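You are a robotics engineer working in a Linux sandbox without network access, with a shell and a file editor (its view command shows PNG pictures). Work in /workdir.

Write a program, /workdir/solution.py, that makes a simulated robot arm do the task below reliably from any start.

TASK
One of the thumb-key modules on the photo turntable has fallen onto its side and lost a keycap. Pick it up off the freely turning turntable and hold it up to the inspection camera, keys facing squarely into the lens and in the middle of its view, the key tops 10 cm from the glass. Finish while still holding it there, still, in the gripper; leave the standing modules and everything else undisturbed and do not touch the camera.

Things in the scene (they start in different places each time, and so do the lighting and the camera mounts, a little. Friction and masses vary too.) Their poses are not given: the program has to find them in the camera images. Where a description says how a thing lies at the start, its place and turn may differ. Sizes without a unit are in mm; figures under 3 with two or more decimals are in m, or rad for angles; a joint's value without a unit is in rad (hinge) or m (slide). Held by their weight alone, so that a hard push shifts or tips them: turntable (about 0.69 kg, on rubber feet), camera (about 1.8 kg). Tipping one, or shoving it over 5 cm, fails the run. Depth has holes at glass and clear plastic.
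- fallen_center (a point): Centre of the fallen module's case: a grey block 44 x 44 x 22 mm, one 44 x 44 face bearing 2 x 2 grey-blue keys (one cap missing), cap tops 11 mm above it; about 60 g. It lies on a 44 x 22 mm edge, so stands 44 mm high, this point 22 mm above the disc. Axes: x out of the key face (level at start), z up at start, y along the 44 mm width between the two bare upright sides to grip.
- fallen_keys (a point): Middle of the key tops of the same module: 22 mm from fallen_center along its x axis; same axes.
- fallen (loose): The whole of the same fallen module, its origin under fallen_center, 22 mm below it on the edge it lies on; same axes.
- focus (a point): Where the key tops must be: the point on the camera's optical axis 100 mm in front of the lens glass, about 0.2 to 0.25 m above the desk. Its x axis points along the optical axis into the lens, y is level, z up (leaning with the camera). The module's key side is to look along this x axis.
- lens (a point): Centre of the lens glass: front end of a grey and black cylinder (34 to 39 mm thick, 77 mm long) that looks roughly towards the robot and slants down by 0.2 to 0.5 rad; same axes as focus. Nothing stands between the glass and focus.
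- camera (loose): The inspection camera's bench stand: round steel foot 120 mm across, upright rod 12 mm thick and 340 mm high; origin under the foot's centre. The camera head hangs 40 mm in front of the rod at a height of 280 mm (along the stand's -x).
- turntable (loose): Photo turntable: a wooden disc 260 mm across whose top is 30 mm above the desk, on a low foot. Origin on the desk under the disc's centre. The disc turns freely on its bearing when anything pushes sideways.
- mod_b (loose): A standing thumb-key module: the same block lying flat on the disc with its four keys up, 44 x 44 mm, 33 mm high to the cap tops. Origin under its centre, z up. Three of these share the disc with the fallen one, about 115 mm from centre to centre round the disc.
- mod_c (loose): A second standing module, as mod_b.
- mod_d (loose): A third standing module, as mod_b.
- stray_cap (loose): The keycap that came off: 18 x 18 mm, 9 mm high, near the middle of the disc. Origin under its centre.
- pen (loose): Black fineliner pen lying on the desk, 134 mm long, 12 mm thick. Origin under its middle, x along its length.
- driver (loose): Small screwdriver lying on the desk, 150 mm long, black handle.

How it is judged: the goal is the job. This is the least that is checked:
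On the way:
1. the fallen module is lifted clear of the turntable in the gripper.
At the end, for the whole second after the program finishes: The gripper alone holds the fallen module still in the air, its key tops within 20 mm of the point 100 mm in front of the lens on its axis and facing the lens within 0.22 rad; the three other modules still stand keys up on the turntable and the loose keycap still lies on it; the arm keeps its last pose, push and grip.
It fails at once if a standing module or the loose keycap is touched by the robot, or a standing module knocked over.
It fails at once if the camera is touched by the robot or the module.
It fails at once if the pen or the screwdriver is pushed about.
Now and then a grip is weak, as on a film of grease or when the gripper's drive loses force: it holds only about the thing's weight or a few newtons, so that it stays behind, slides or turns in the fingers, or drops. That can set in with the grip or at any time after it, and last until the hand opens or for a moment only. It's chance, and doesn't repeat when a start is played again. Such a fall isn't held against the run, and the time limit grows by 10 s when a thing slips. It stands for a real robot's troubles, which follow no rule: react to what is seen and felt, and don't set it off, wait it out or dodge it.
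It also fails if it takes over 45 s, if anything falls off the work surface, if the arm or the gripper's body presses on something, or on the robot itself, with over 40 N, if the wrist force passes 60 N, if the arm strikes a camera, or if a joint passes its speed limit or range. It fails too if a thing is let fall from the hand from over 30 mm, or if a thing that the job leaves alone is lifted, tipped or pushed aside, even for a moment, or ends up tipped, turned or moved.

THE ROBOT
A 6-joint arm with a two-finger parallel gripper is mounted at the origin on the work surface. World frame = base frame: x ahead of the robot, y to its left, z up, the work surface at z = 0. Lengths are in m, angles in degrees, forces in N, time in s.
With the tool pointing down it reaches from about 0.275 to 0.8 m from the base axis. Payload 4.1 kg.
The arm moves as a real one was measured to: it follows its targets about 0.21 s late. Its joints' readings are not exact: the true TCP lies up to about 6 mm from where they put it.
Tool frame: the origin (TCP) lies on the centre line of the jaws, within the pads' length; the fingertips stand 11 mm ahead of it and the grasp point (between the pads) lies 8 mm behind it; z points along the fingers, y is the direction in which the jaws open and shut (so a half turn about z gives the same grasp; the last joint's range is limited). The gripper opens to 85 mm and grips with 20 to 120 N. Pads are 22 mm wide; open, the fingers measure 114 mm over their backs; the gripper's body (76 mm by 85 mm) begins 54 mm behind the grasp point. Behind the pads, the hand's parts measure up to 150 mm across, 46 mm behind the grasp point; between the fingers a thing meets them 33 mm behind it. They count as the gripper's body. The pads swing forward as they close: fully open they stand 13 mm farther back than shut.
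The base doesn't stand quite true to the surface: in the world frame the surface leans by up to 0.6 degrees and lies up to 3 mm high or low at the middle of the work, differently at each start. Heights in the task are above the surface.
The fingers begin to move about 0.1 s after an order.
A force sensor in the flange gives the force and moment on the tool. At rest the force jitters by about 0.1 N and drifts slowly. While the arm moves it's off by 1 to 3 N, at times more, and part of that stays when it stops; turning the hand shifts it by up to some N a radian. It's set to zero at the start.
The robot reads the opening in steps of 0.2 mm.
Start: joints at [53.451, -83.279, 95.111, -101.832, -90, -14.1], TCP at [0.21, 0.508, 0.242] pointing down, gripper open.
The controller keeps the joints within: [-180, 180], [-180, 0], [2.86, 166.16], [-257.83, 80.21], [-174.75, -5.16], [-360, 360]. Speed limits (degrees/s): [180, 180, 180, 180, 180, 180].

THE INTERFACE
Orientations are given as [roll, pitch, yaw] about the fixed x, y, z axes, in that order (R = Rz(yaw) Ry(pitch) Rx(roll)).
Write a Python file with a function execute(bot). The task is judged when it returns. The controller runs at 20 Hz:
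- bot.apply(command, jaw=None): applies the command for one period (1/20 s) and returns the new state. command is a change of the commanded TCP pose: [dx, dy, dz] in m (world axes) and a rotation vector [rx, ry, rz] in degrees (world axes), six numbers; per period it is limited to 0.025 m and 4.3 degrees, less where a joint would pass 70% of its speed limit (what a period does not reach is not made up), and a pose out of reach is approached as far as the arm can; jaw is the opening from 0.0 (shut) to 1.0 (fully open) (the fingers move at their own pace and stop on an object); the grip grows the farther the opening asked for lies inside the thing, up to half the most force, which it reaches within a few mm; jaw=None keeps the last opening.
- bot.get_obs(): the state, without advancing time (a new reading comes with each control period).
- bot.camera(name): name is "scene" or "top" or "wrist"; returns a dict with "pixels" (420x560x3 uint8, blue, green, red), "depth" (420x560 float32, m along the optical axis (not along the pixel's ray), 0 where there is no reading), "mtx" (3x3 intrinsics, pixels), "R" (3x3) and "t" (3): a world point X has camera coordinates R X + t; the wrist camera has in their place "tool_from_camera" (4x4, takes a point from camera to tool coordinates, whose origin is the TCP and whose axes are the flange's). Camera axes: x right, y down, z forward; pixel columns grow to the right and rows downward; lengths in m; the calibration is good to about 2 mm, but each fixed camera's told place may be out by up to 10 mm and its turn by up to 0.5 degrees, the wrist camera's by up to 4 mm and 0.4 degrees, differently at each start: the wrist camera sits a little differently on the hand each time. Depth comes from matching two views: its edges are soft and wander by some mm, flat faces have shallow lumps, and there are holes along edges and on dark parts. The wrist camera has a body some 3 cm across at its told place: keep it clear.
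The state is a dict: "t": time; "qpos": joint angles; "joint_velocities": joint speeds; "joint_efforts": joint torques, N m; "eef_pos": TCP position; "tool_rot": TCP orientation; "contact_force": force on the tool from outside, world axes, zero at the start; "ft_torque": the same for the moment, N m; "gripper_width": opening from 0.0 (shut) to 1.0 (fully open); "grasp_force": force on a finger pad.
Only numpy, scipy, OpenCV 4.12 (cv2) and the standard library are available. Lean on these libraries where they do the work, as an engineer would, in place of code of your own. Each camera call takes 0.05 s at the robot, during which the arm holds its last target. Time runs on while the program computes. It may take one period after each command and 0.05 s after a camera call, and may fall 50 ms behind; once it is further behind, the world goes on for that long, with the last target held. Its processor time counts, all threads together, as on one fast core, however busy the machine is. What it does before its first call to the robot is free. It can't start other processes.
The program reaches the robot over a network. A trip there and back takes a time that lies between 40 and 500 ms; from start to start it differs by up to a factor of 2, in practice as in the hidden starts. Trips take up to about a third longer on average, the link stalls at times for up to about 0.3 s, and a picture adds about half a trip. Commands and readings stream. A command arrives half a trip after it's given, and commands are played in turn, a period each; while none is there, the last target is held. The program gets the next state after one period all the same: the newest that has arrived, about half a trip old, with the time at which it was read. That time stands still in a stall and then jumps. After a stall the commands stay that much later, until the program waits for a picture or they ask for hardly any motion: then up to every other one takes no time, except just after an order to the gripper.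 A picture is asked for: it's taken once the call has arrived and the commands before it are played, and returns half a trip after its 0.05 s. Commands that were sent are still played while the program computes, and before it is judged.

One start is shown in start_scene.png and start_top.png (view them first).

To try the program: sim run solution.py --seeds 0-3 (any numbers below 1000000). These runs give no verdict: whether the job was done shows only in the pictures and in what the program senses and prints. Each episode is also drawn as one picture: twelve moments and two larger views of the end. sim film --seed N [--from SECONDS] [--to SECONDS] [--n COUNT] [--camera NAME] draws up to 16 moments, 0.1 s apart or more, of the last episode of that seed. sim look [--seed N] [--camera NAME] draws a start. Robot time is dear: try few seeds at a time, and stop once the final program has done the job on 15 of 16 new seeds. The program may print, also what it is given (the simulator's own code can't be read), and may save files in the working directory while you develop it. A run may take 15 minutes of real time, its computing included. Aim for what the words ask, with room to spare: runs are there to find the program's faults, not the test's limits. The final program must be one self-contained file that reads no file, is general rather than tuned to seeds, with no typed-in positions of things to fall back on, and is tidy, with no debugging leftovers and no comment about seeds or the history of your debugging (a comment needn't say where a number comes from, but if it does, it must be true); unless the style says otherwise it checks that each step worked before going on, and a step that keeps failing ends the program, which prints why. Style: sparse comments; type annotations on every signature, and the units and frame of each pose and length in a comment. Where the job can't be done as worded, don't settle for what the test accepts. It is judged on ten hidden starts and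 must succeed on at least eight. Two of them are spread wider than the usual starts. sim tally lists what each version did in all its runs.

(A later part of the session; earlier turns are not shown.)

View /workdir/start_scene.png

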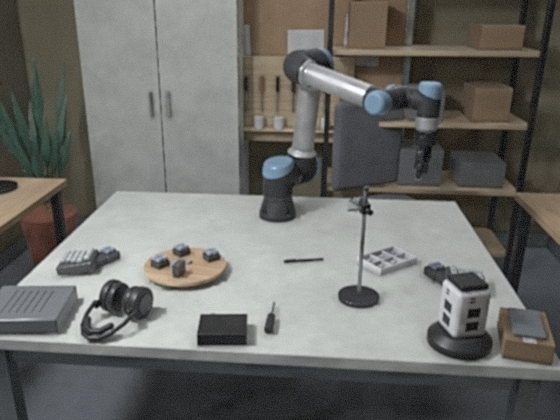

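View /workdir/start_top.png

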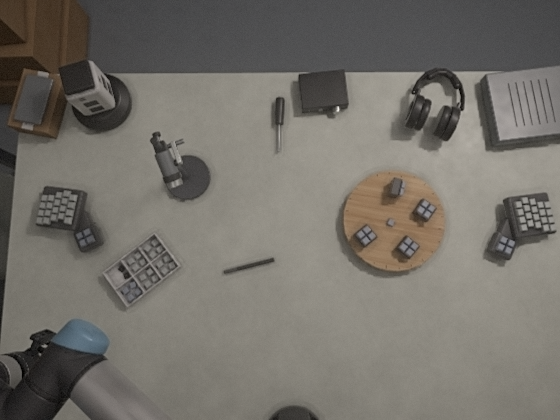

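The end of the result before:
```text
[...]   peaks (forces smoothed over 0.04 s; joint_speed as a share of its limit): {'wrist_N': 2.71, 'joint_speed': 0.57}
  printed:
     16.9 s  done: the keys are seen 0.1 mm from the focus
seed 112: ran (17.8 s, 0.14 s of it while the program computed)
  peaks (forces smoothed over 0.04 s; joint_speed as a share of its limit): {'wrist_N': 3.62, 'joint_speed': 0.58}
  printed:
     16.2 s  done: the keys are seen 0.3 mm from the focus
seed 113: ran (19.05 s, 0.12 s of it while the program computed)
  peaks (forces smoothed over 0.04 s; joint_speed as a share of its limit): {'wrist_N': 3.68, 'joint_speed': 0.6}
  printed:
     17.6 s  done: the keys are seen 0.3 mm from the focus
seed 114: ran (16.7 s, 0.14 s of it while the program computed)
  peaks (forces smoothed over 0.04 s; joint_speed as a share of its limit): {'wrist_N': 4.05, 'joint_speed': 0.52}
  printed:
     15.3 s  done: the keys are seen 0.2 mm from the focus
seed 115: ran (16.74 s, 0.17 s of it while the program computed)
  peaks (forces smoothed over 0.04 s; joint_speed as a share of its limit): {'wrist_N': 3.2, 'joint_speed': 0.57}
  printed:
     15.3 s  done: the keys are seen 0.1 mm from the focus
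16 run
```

```bash
cd /workdir; for s in $(seq 100 115); do sim look --seed $s --camera top >/dev/null; done; python - <<'E'
import cv2,glob,numpy as np
T=[];W=[]
for s in range(100,116):
    f=cv2.imread(glob.glob(f'pics/film_*_{s}.png')[0]);end=f[675:,600:];st=cv2.resize(cv2.imread(f'pics/look_{s}.png'),(600,450))
    b=cv2.addWeighted(end,.5,st,.5,0)[70:400,60:560];cv2.putText(b,str(s),(5,20),0,.7,(0,255,255),2);T.append(b)
    W.append(cv2.resize(f[675:,:600],(400,300),interpolation=cv2.INTER_AREA))
g=lambda L:np.vstack([np.hstack(L[i:i+4]) for i in range(0,16,4)])
cv2.imwrite('a.png',g(T));cv2.imwrite('b.png',g(W))
E
sim film --seed 107 --from 19.5 --n 2 --camera scene; sim tally
```

View /workdir/a.png

View /workdir/b.png

```text
picture: /workdir/pics/part_0_107.png
version 1, grab.py: 8 runs, on seeds 0-7; peak wrist force 0 N, highest fall 0 mm, largest shift of a thing to be left alone 0 mm
version 2, ex1.py: 2 runs, on seeds 0-1; peak wrist force 1 N, highest fall 0 mm, largest shift of a thing to be left alone 0 mm
version 3, dev.py: 4 runs, on seeds 0-3; peak wrist force 3 N, highest fall 0 mm, largest shift of a thing to be left alone 0 mm
version 4, dev.py: 8 runs, on seeds 4-11; peak wrist force 5 N, highest fall 0 mm, largest shift of a thing to be left alone 0 mm
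version 5, dev.py: 4 runs, on seeds 12-15; peak wrist force 4 N, highest fall 159 mm, largest shift of a thing to be left alone 0 mm
version 6, dev.py: 3 runs, on seeds 12-14; peak wrist force 6 N, highest fall 174 mm, largest shift of a thing to be left alone 0 mm
version 7, dev.py: 3 runs, on seeds 16-18; peak wrist force 6 N, highest fall 144 mm, largest shift of a thing to be left alone 0 mm
version 8, dev.py: 1 runs, on seeds 14; peak wrist force 5 N, highest fall 147 mm, largest shift of a thing to be left alone 0 mm
version 9, dev.py: 2 runs, on seeds 19-20; peak wrist force 4 N, highest fall 0 mm, largest shift of a thing to be left alone 0 mm
version 10, dev.py: 2 runs, on seeds 21-22; peak wrist force 3 N, highest fall 4 mm, largest shift of a thing to be left alone 0 mm
version 11, solution.py as it stands: 16 runs, on seeds 100-115; peak wrist force 6 N, highest fall 0 mm, largest shift of a thing to be left alone 0 mm
[ WARN:0@0.049] global loadsave.cpp:275 findDecoder imread_('pics/look_100.png'): can't open/read file: check file path/integrity
Traceback (most recent call last):
  File "<stdin>", line 4, in <module>
cv2.error: OpenCV(4.12.0) /io/opencv/modules/imgproc/src/resize.cpp:4208: error: (-215:Assertion failed) !ssize.empty() in function 'resize'
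```

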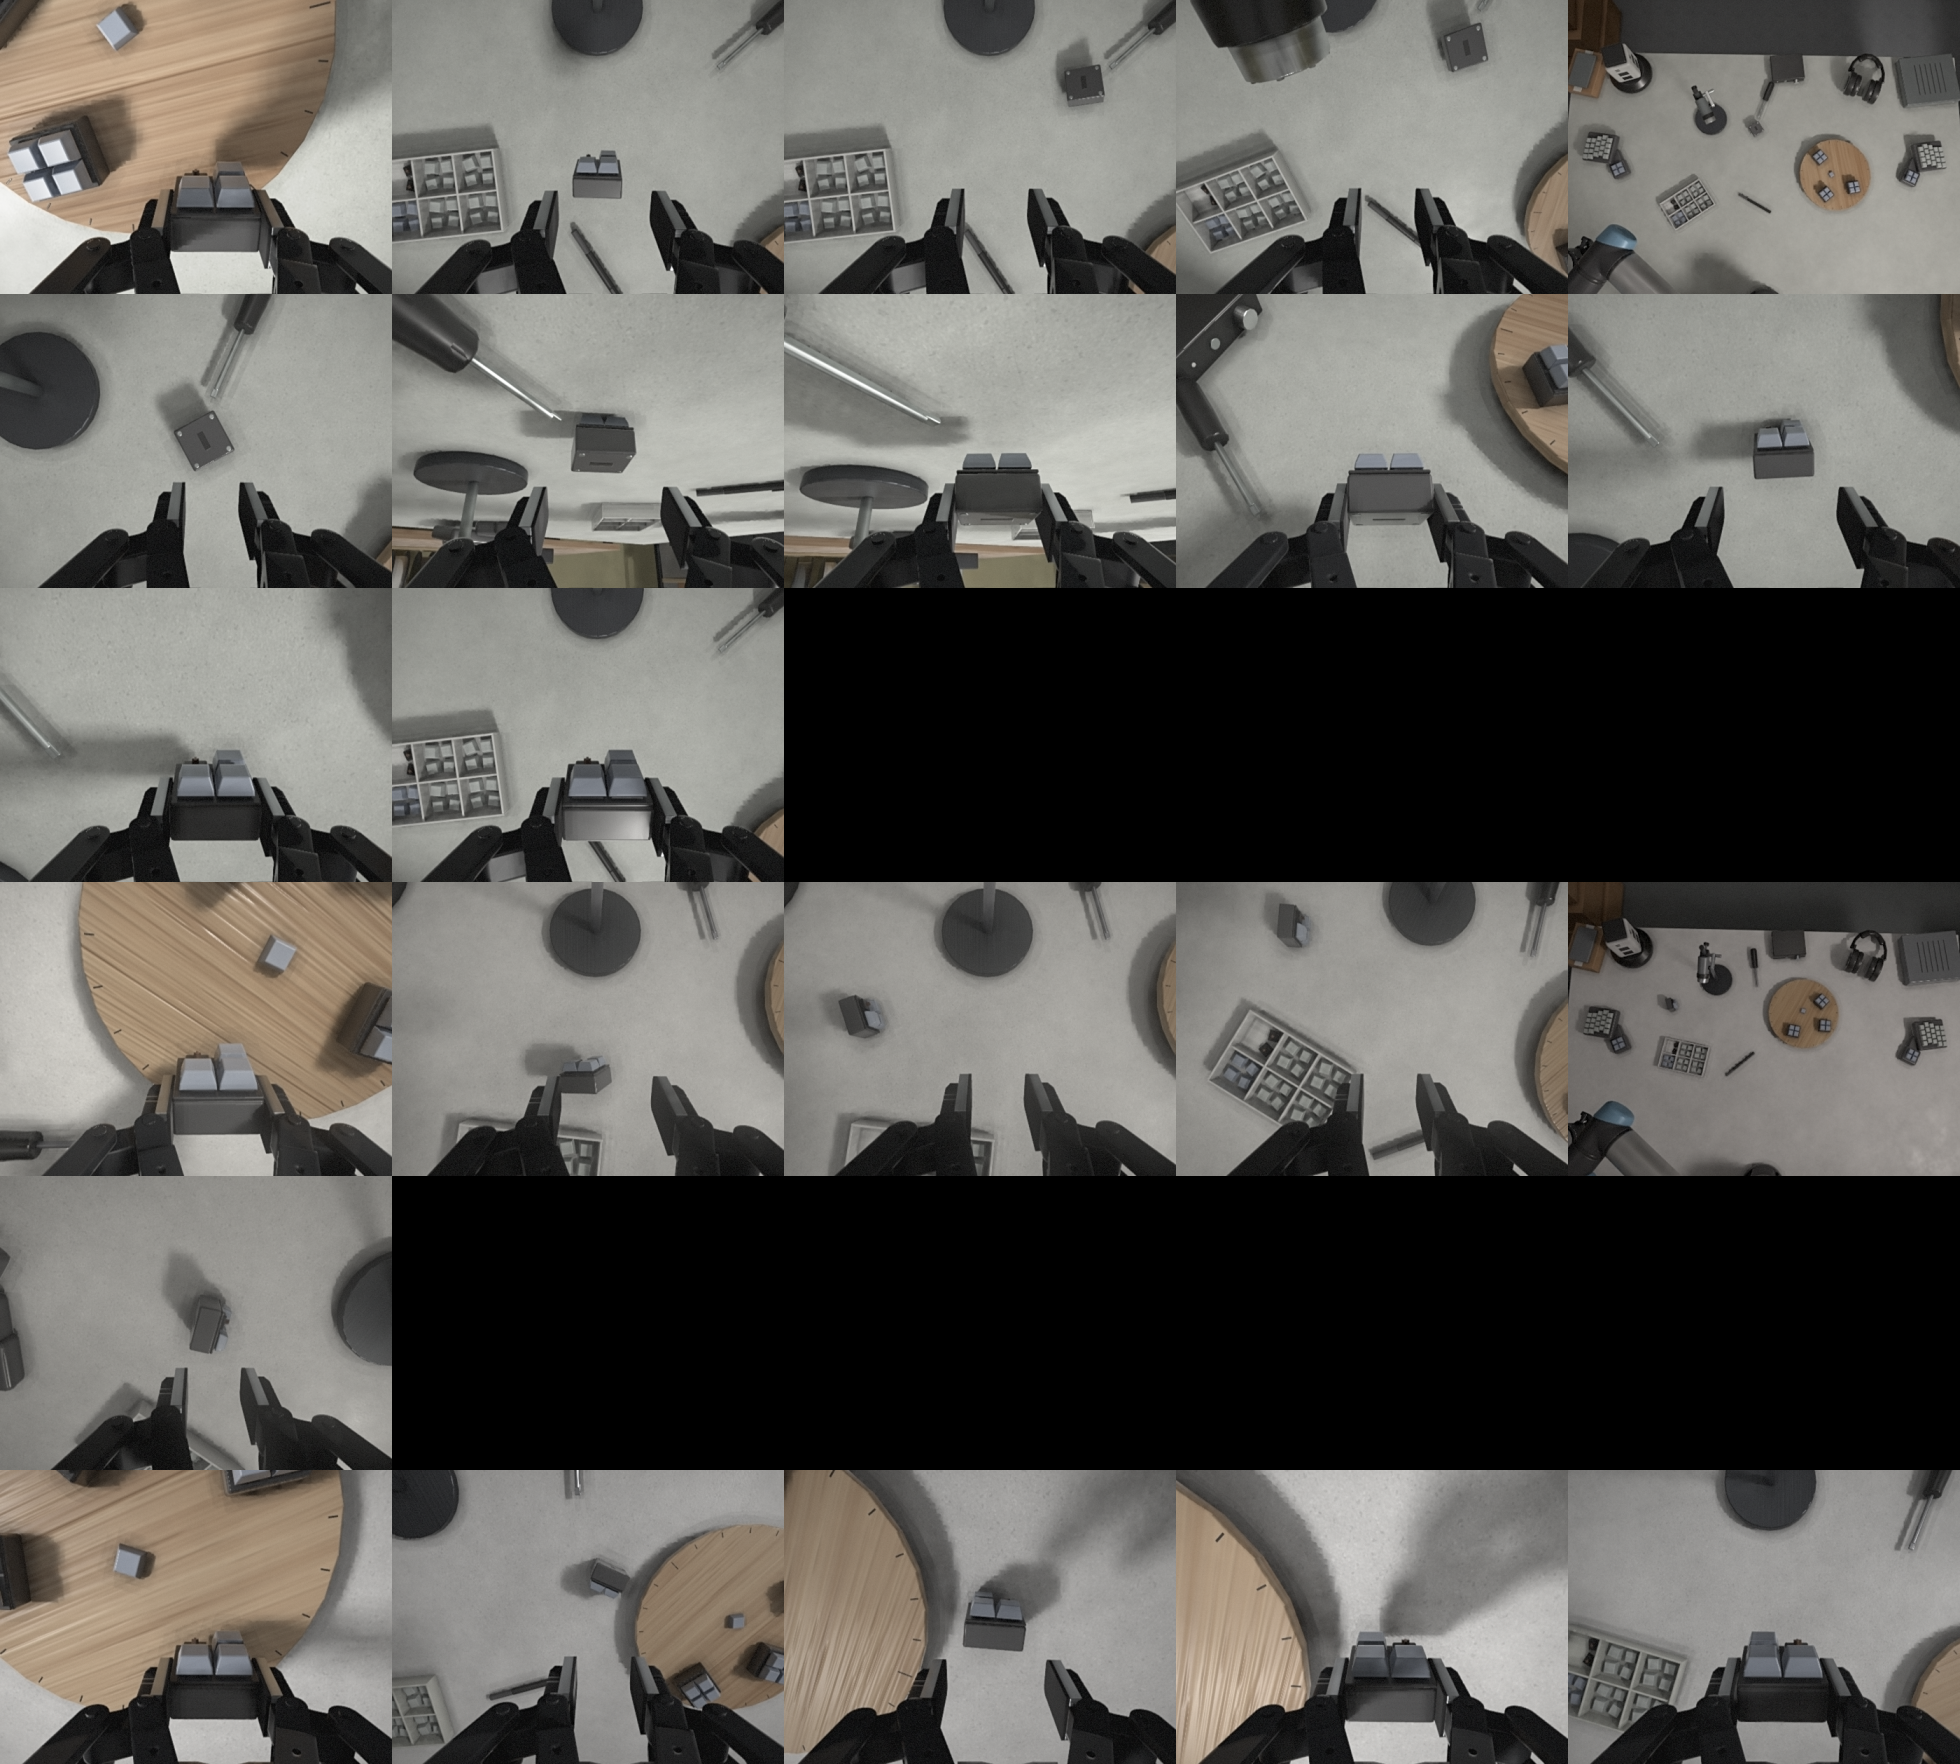

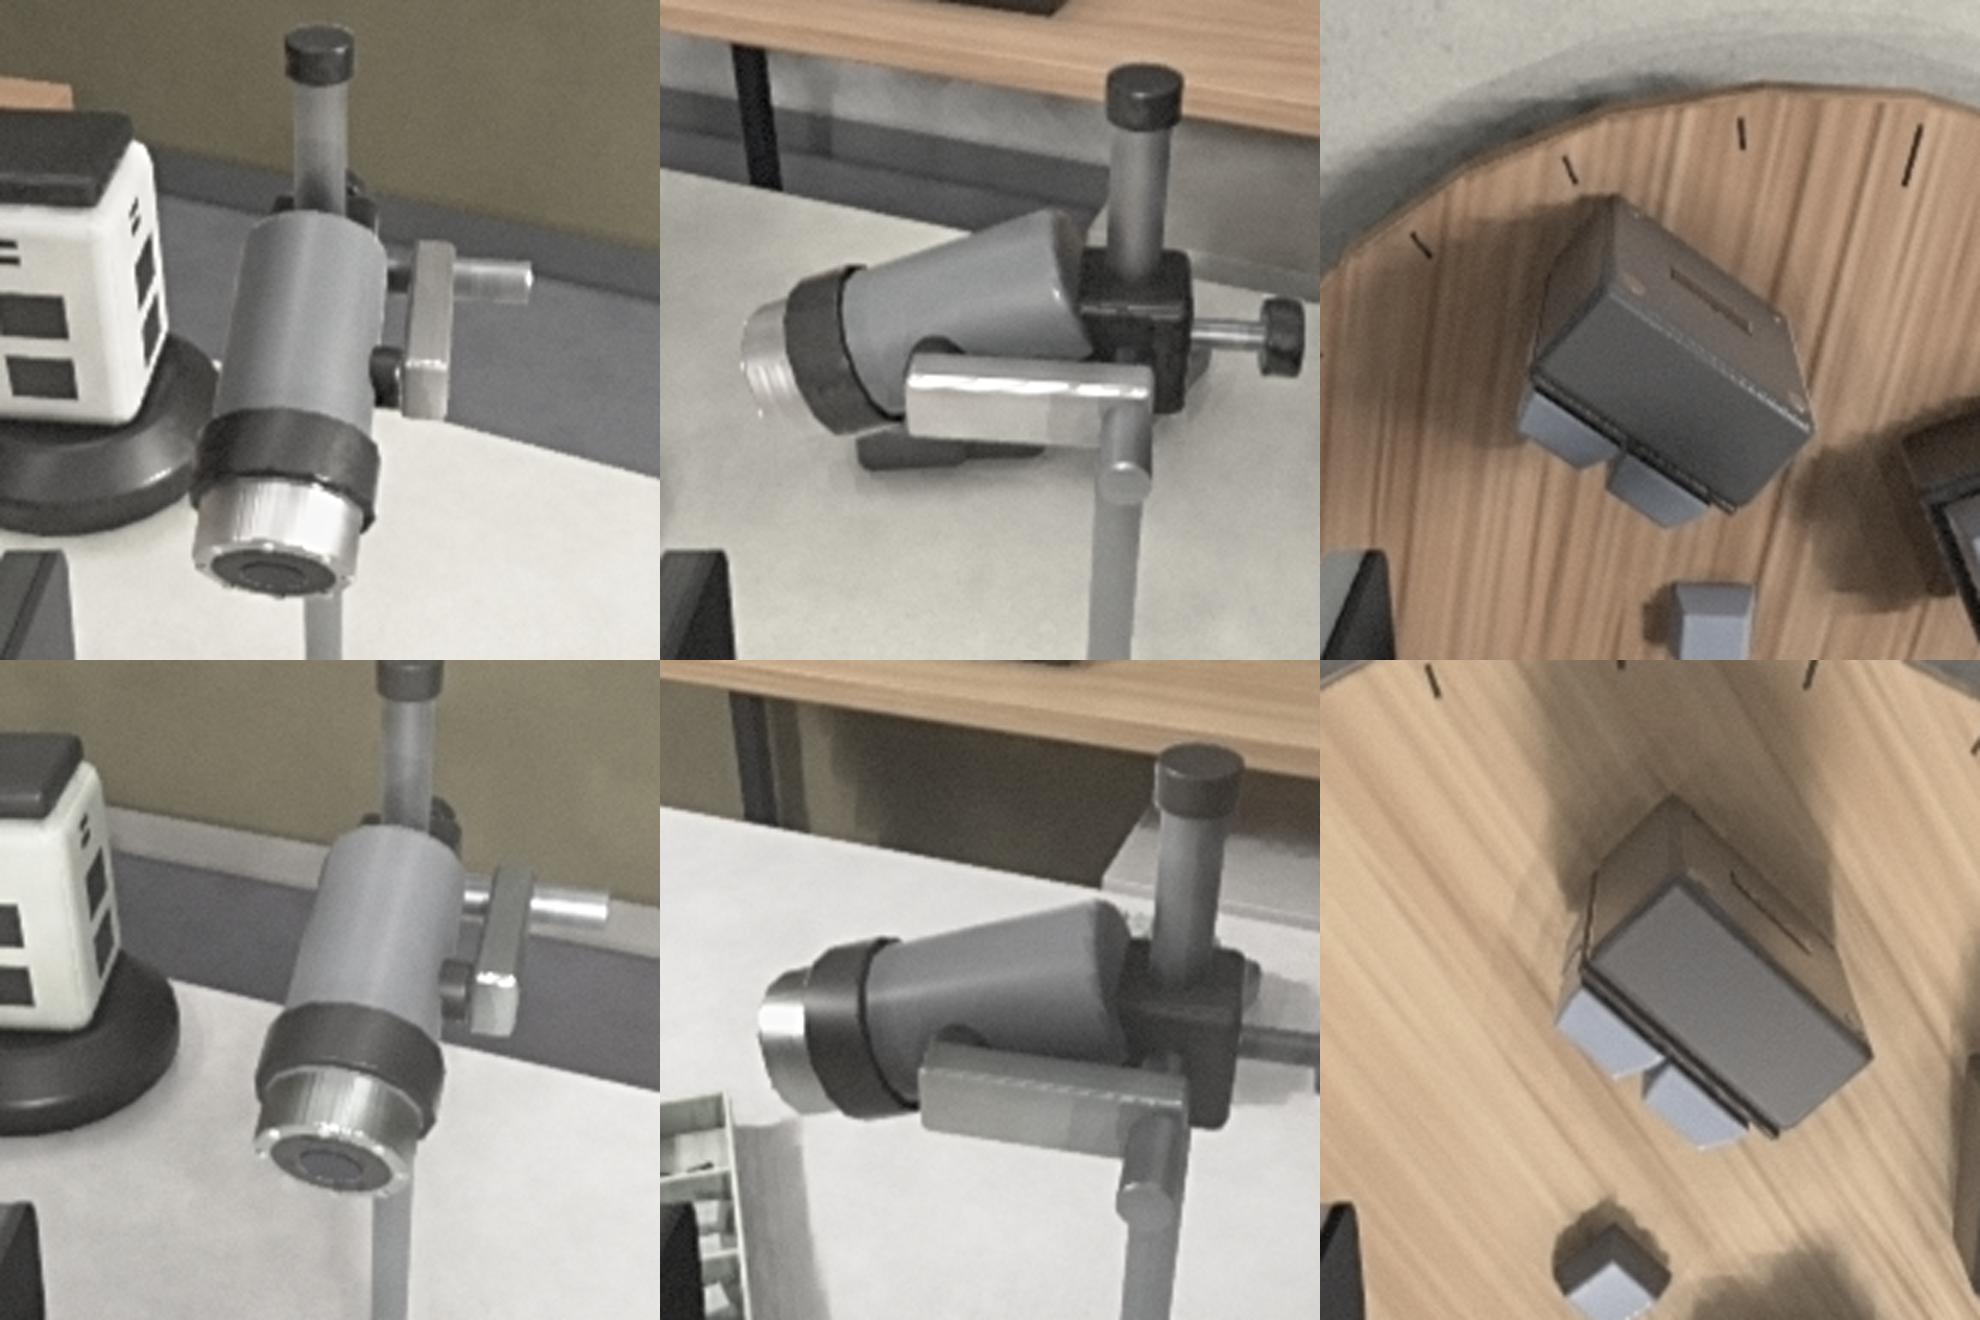

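```bash
cd /workdir; ls pics | grep look | tr '\n' ' '; python - <<'E'
import cv2,glob,numpy as np
T=[];W=[]
L=sorted(glob.glob('pics/look_*.png'),key=lambda f:int(f.split('_')[1][:-4]))[-16:]
for s,l in zip(range(100,116),L):
    f=cv2.imread(glob.glob(f'pics/film_*_{s}.png')[0]);end=f[675:,600:];st=cv2.resize(cv2.imread(l),(600,450))
    b=cv2.addWeighted(end,.5,st,.5,0)[70:400,60:560].copy();cv2.putText(b,str(s),(5,20),0,.7,(0,255,255),2);T.append(b)
    W.append(cv2.resize(f[675:,:600],(400,300),interpolation=cv2.INTER_AREA))
g=lambda L:np.vstack([np.hstack(L[i:i+4]) for i in range(0,16,4)])
cv2.imwrite('end_top.png',g(T));cv2.imwrite('end_wrist.png',g(W))
E
```

View /workdir/end_top.png

View /workdir/end_wrist.png

```text
look_1.png look_10.png look_11.png look_12.png look_13.png look_14.png look_15.png look_16.png look_17.png look_18.png look_19.png look_2.png look_20.png look_21.png look_22.png look_3.png look_4.png look_5.png look_6.png look_7.png look_8.png look_9.png
```

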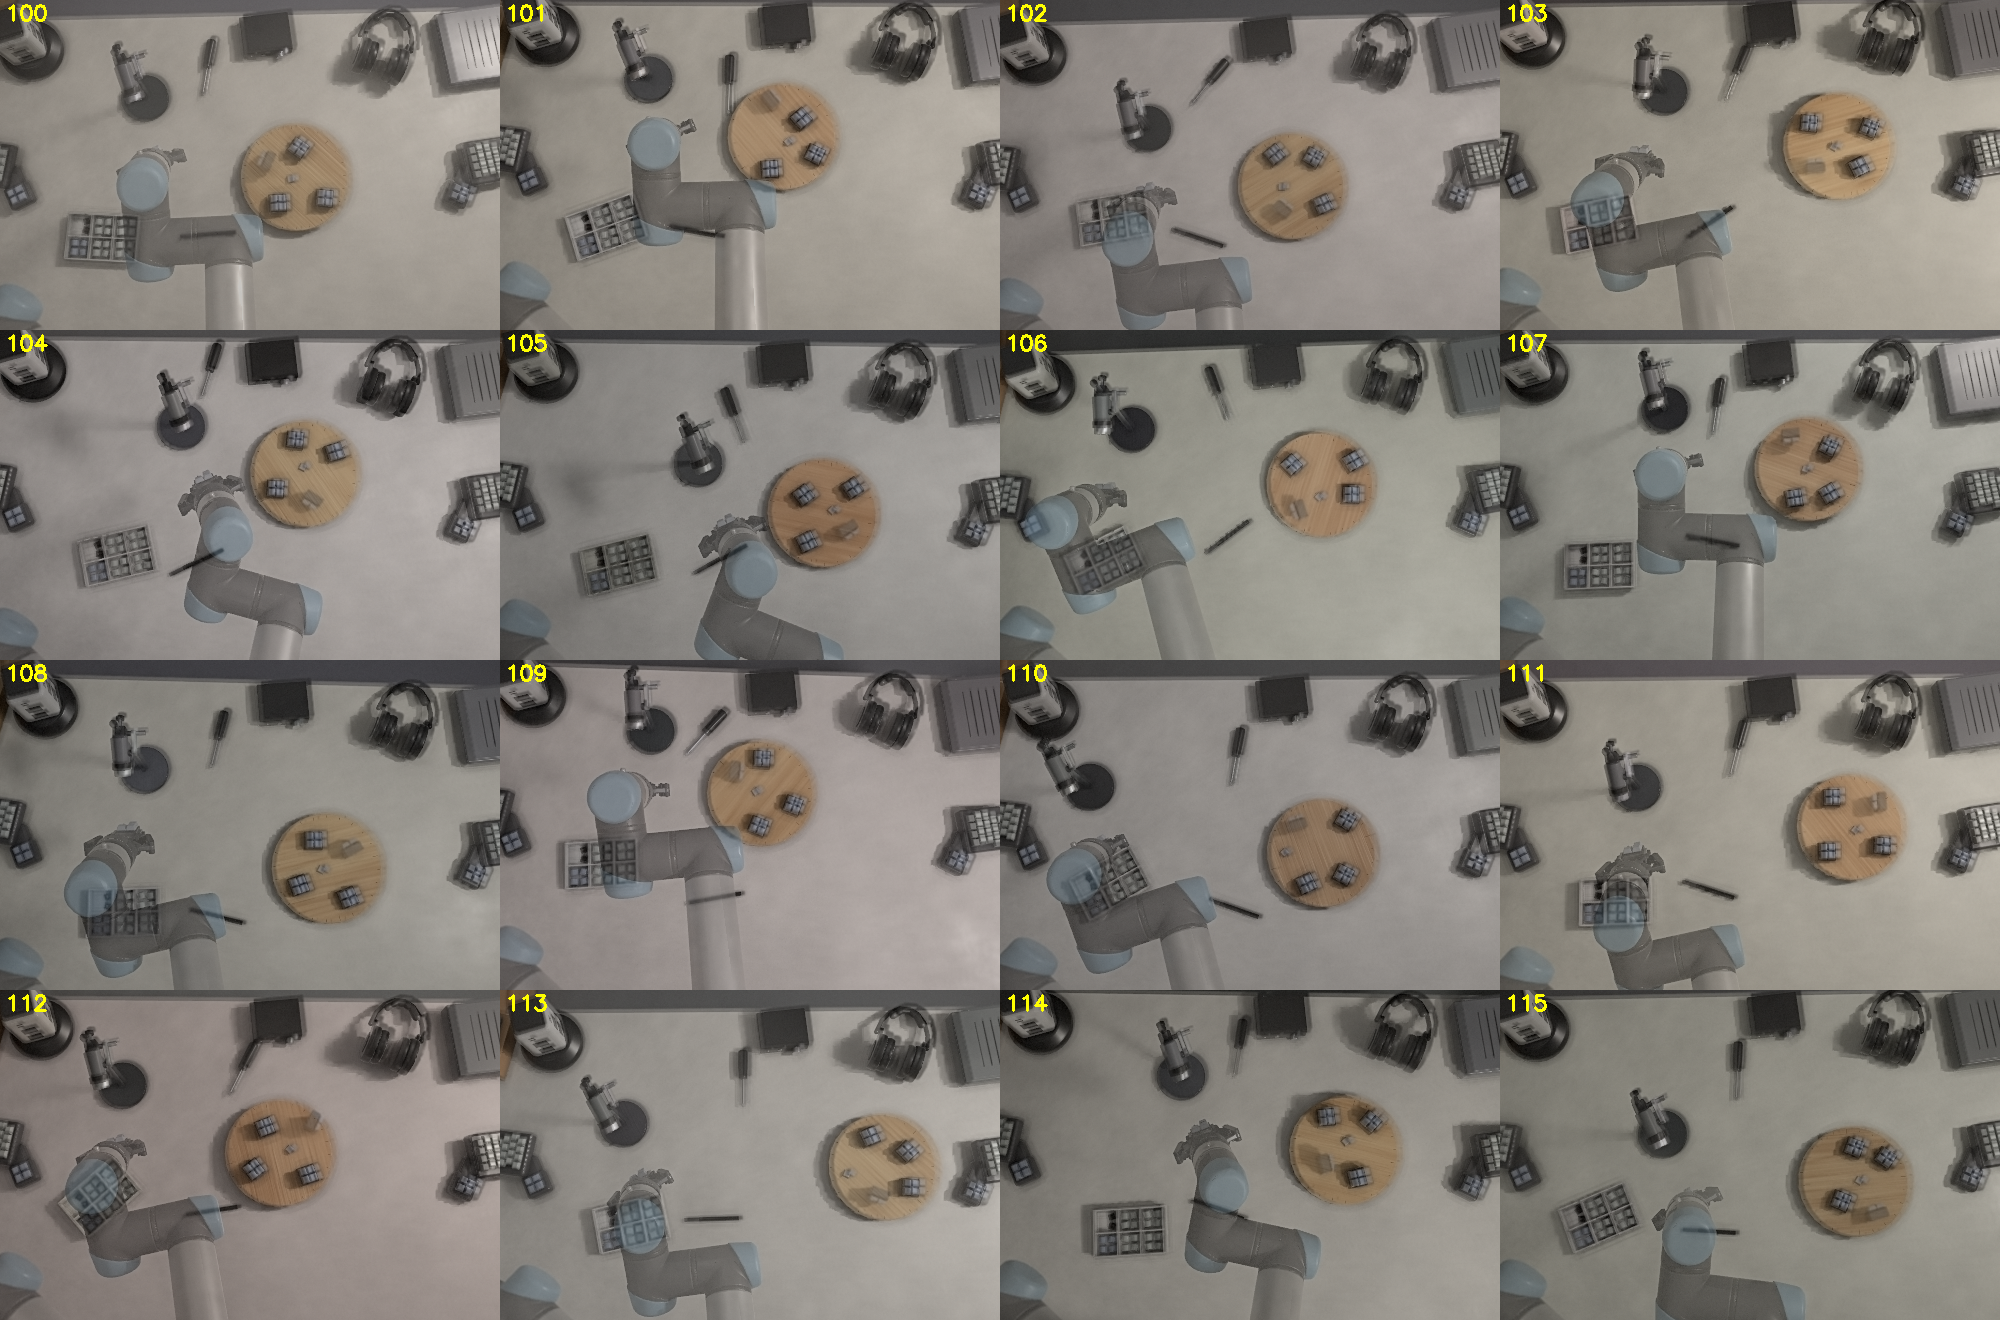

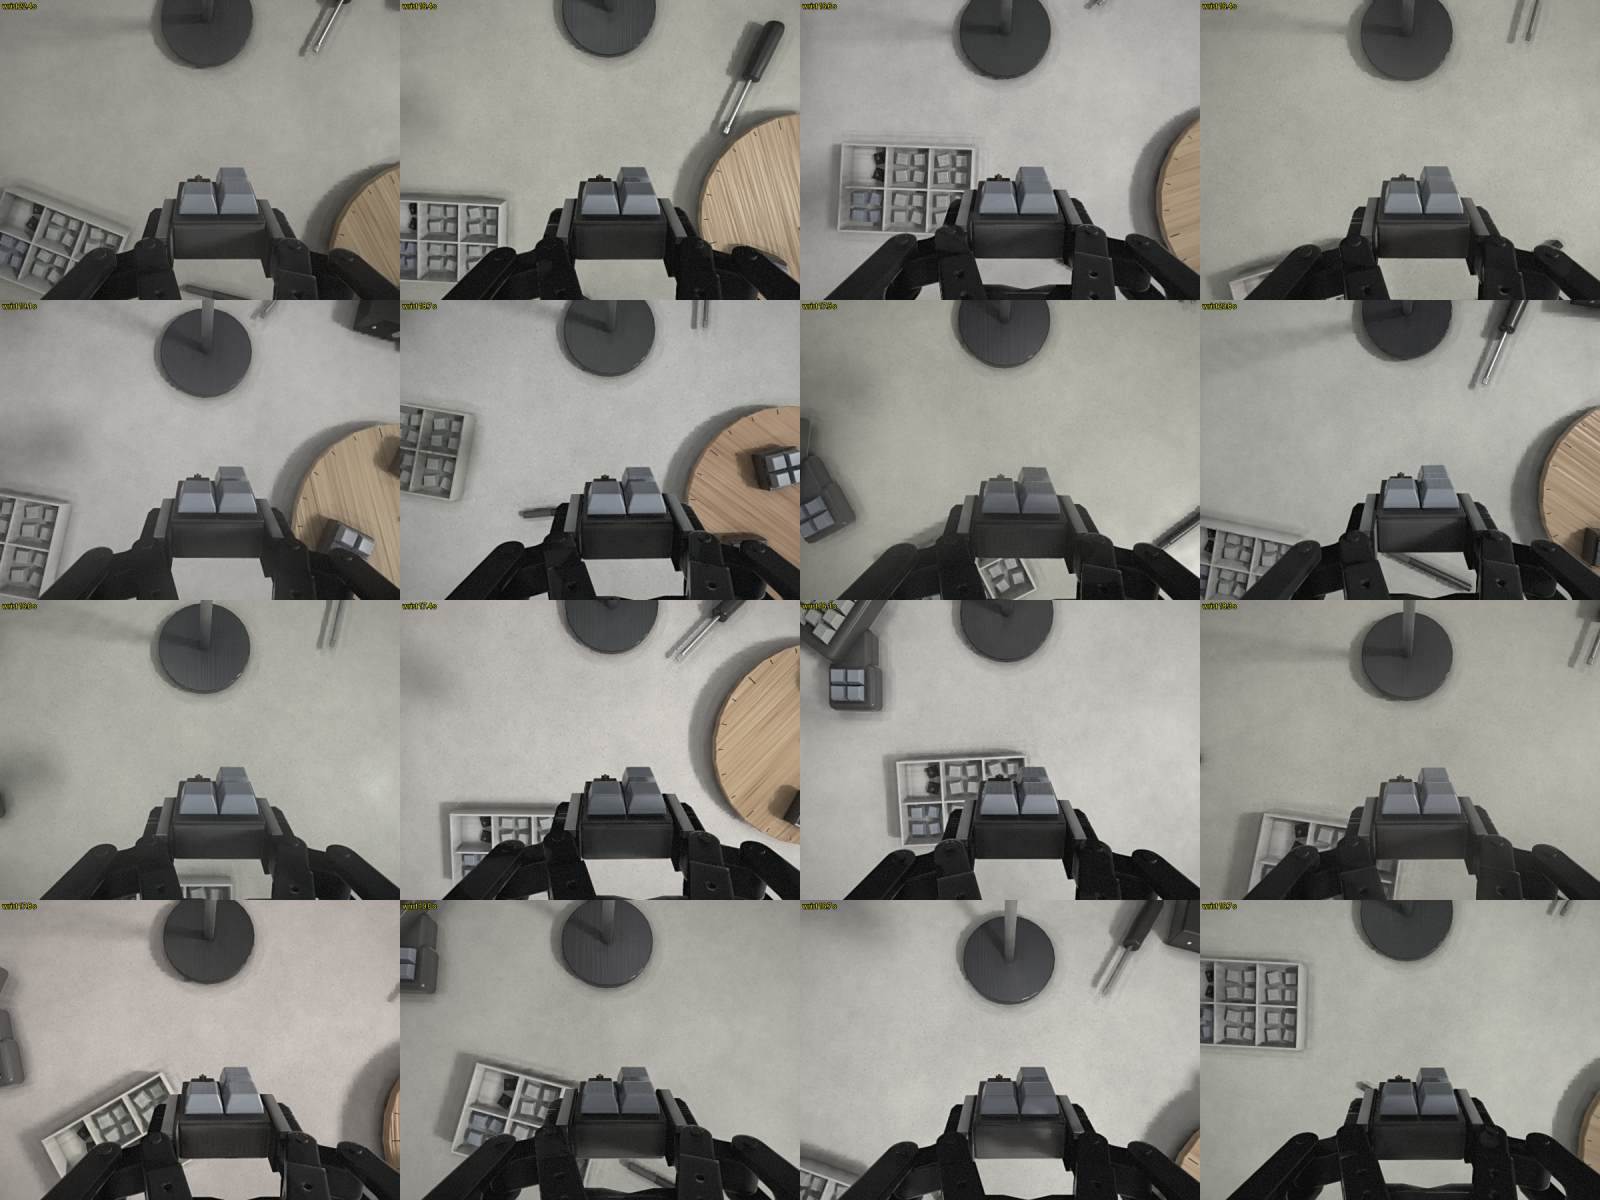

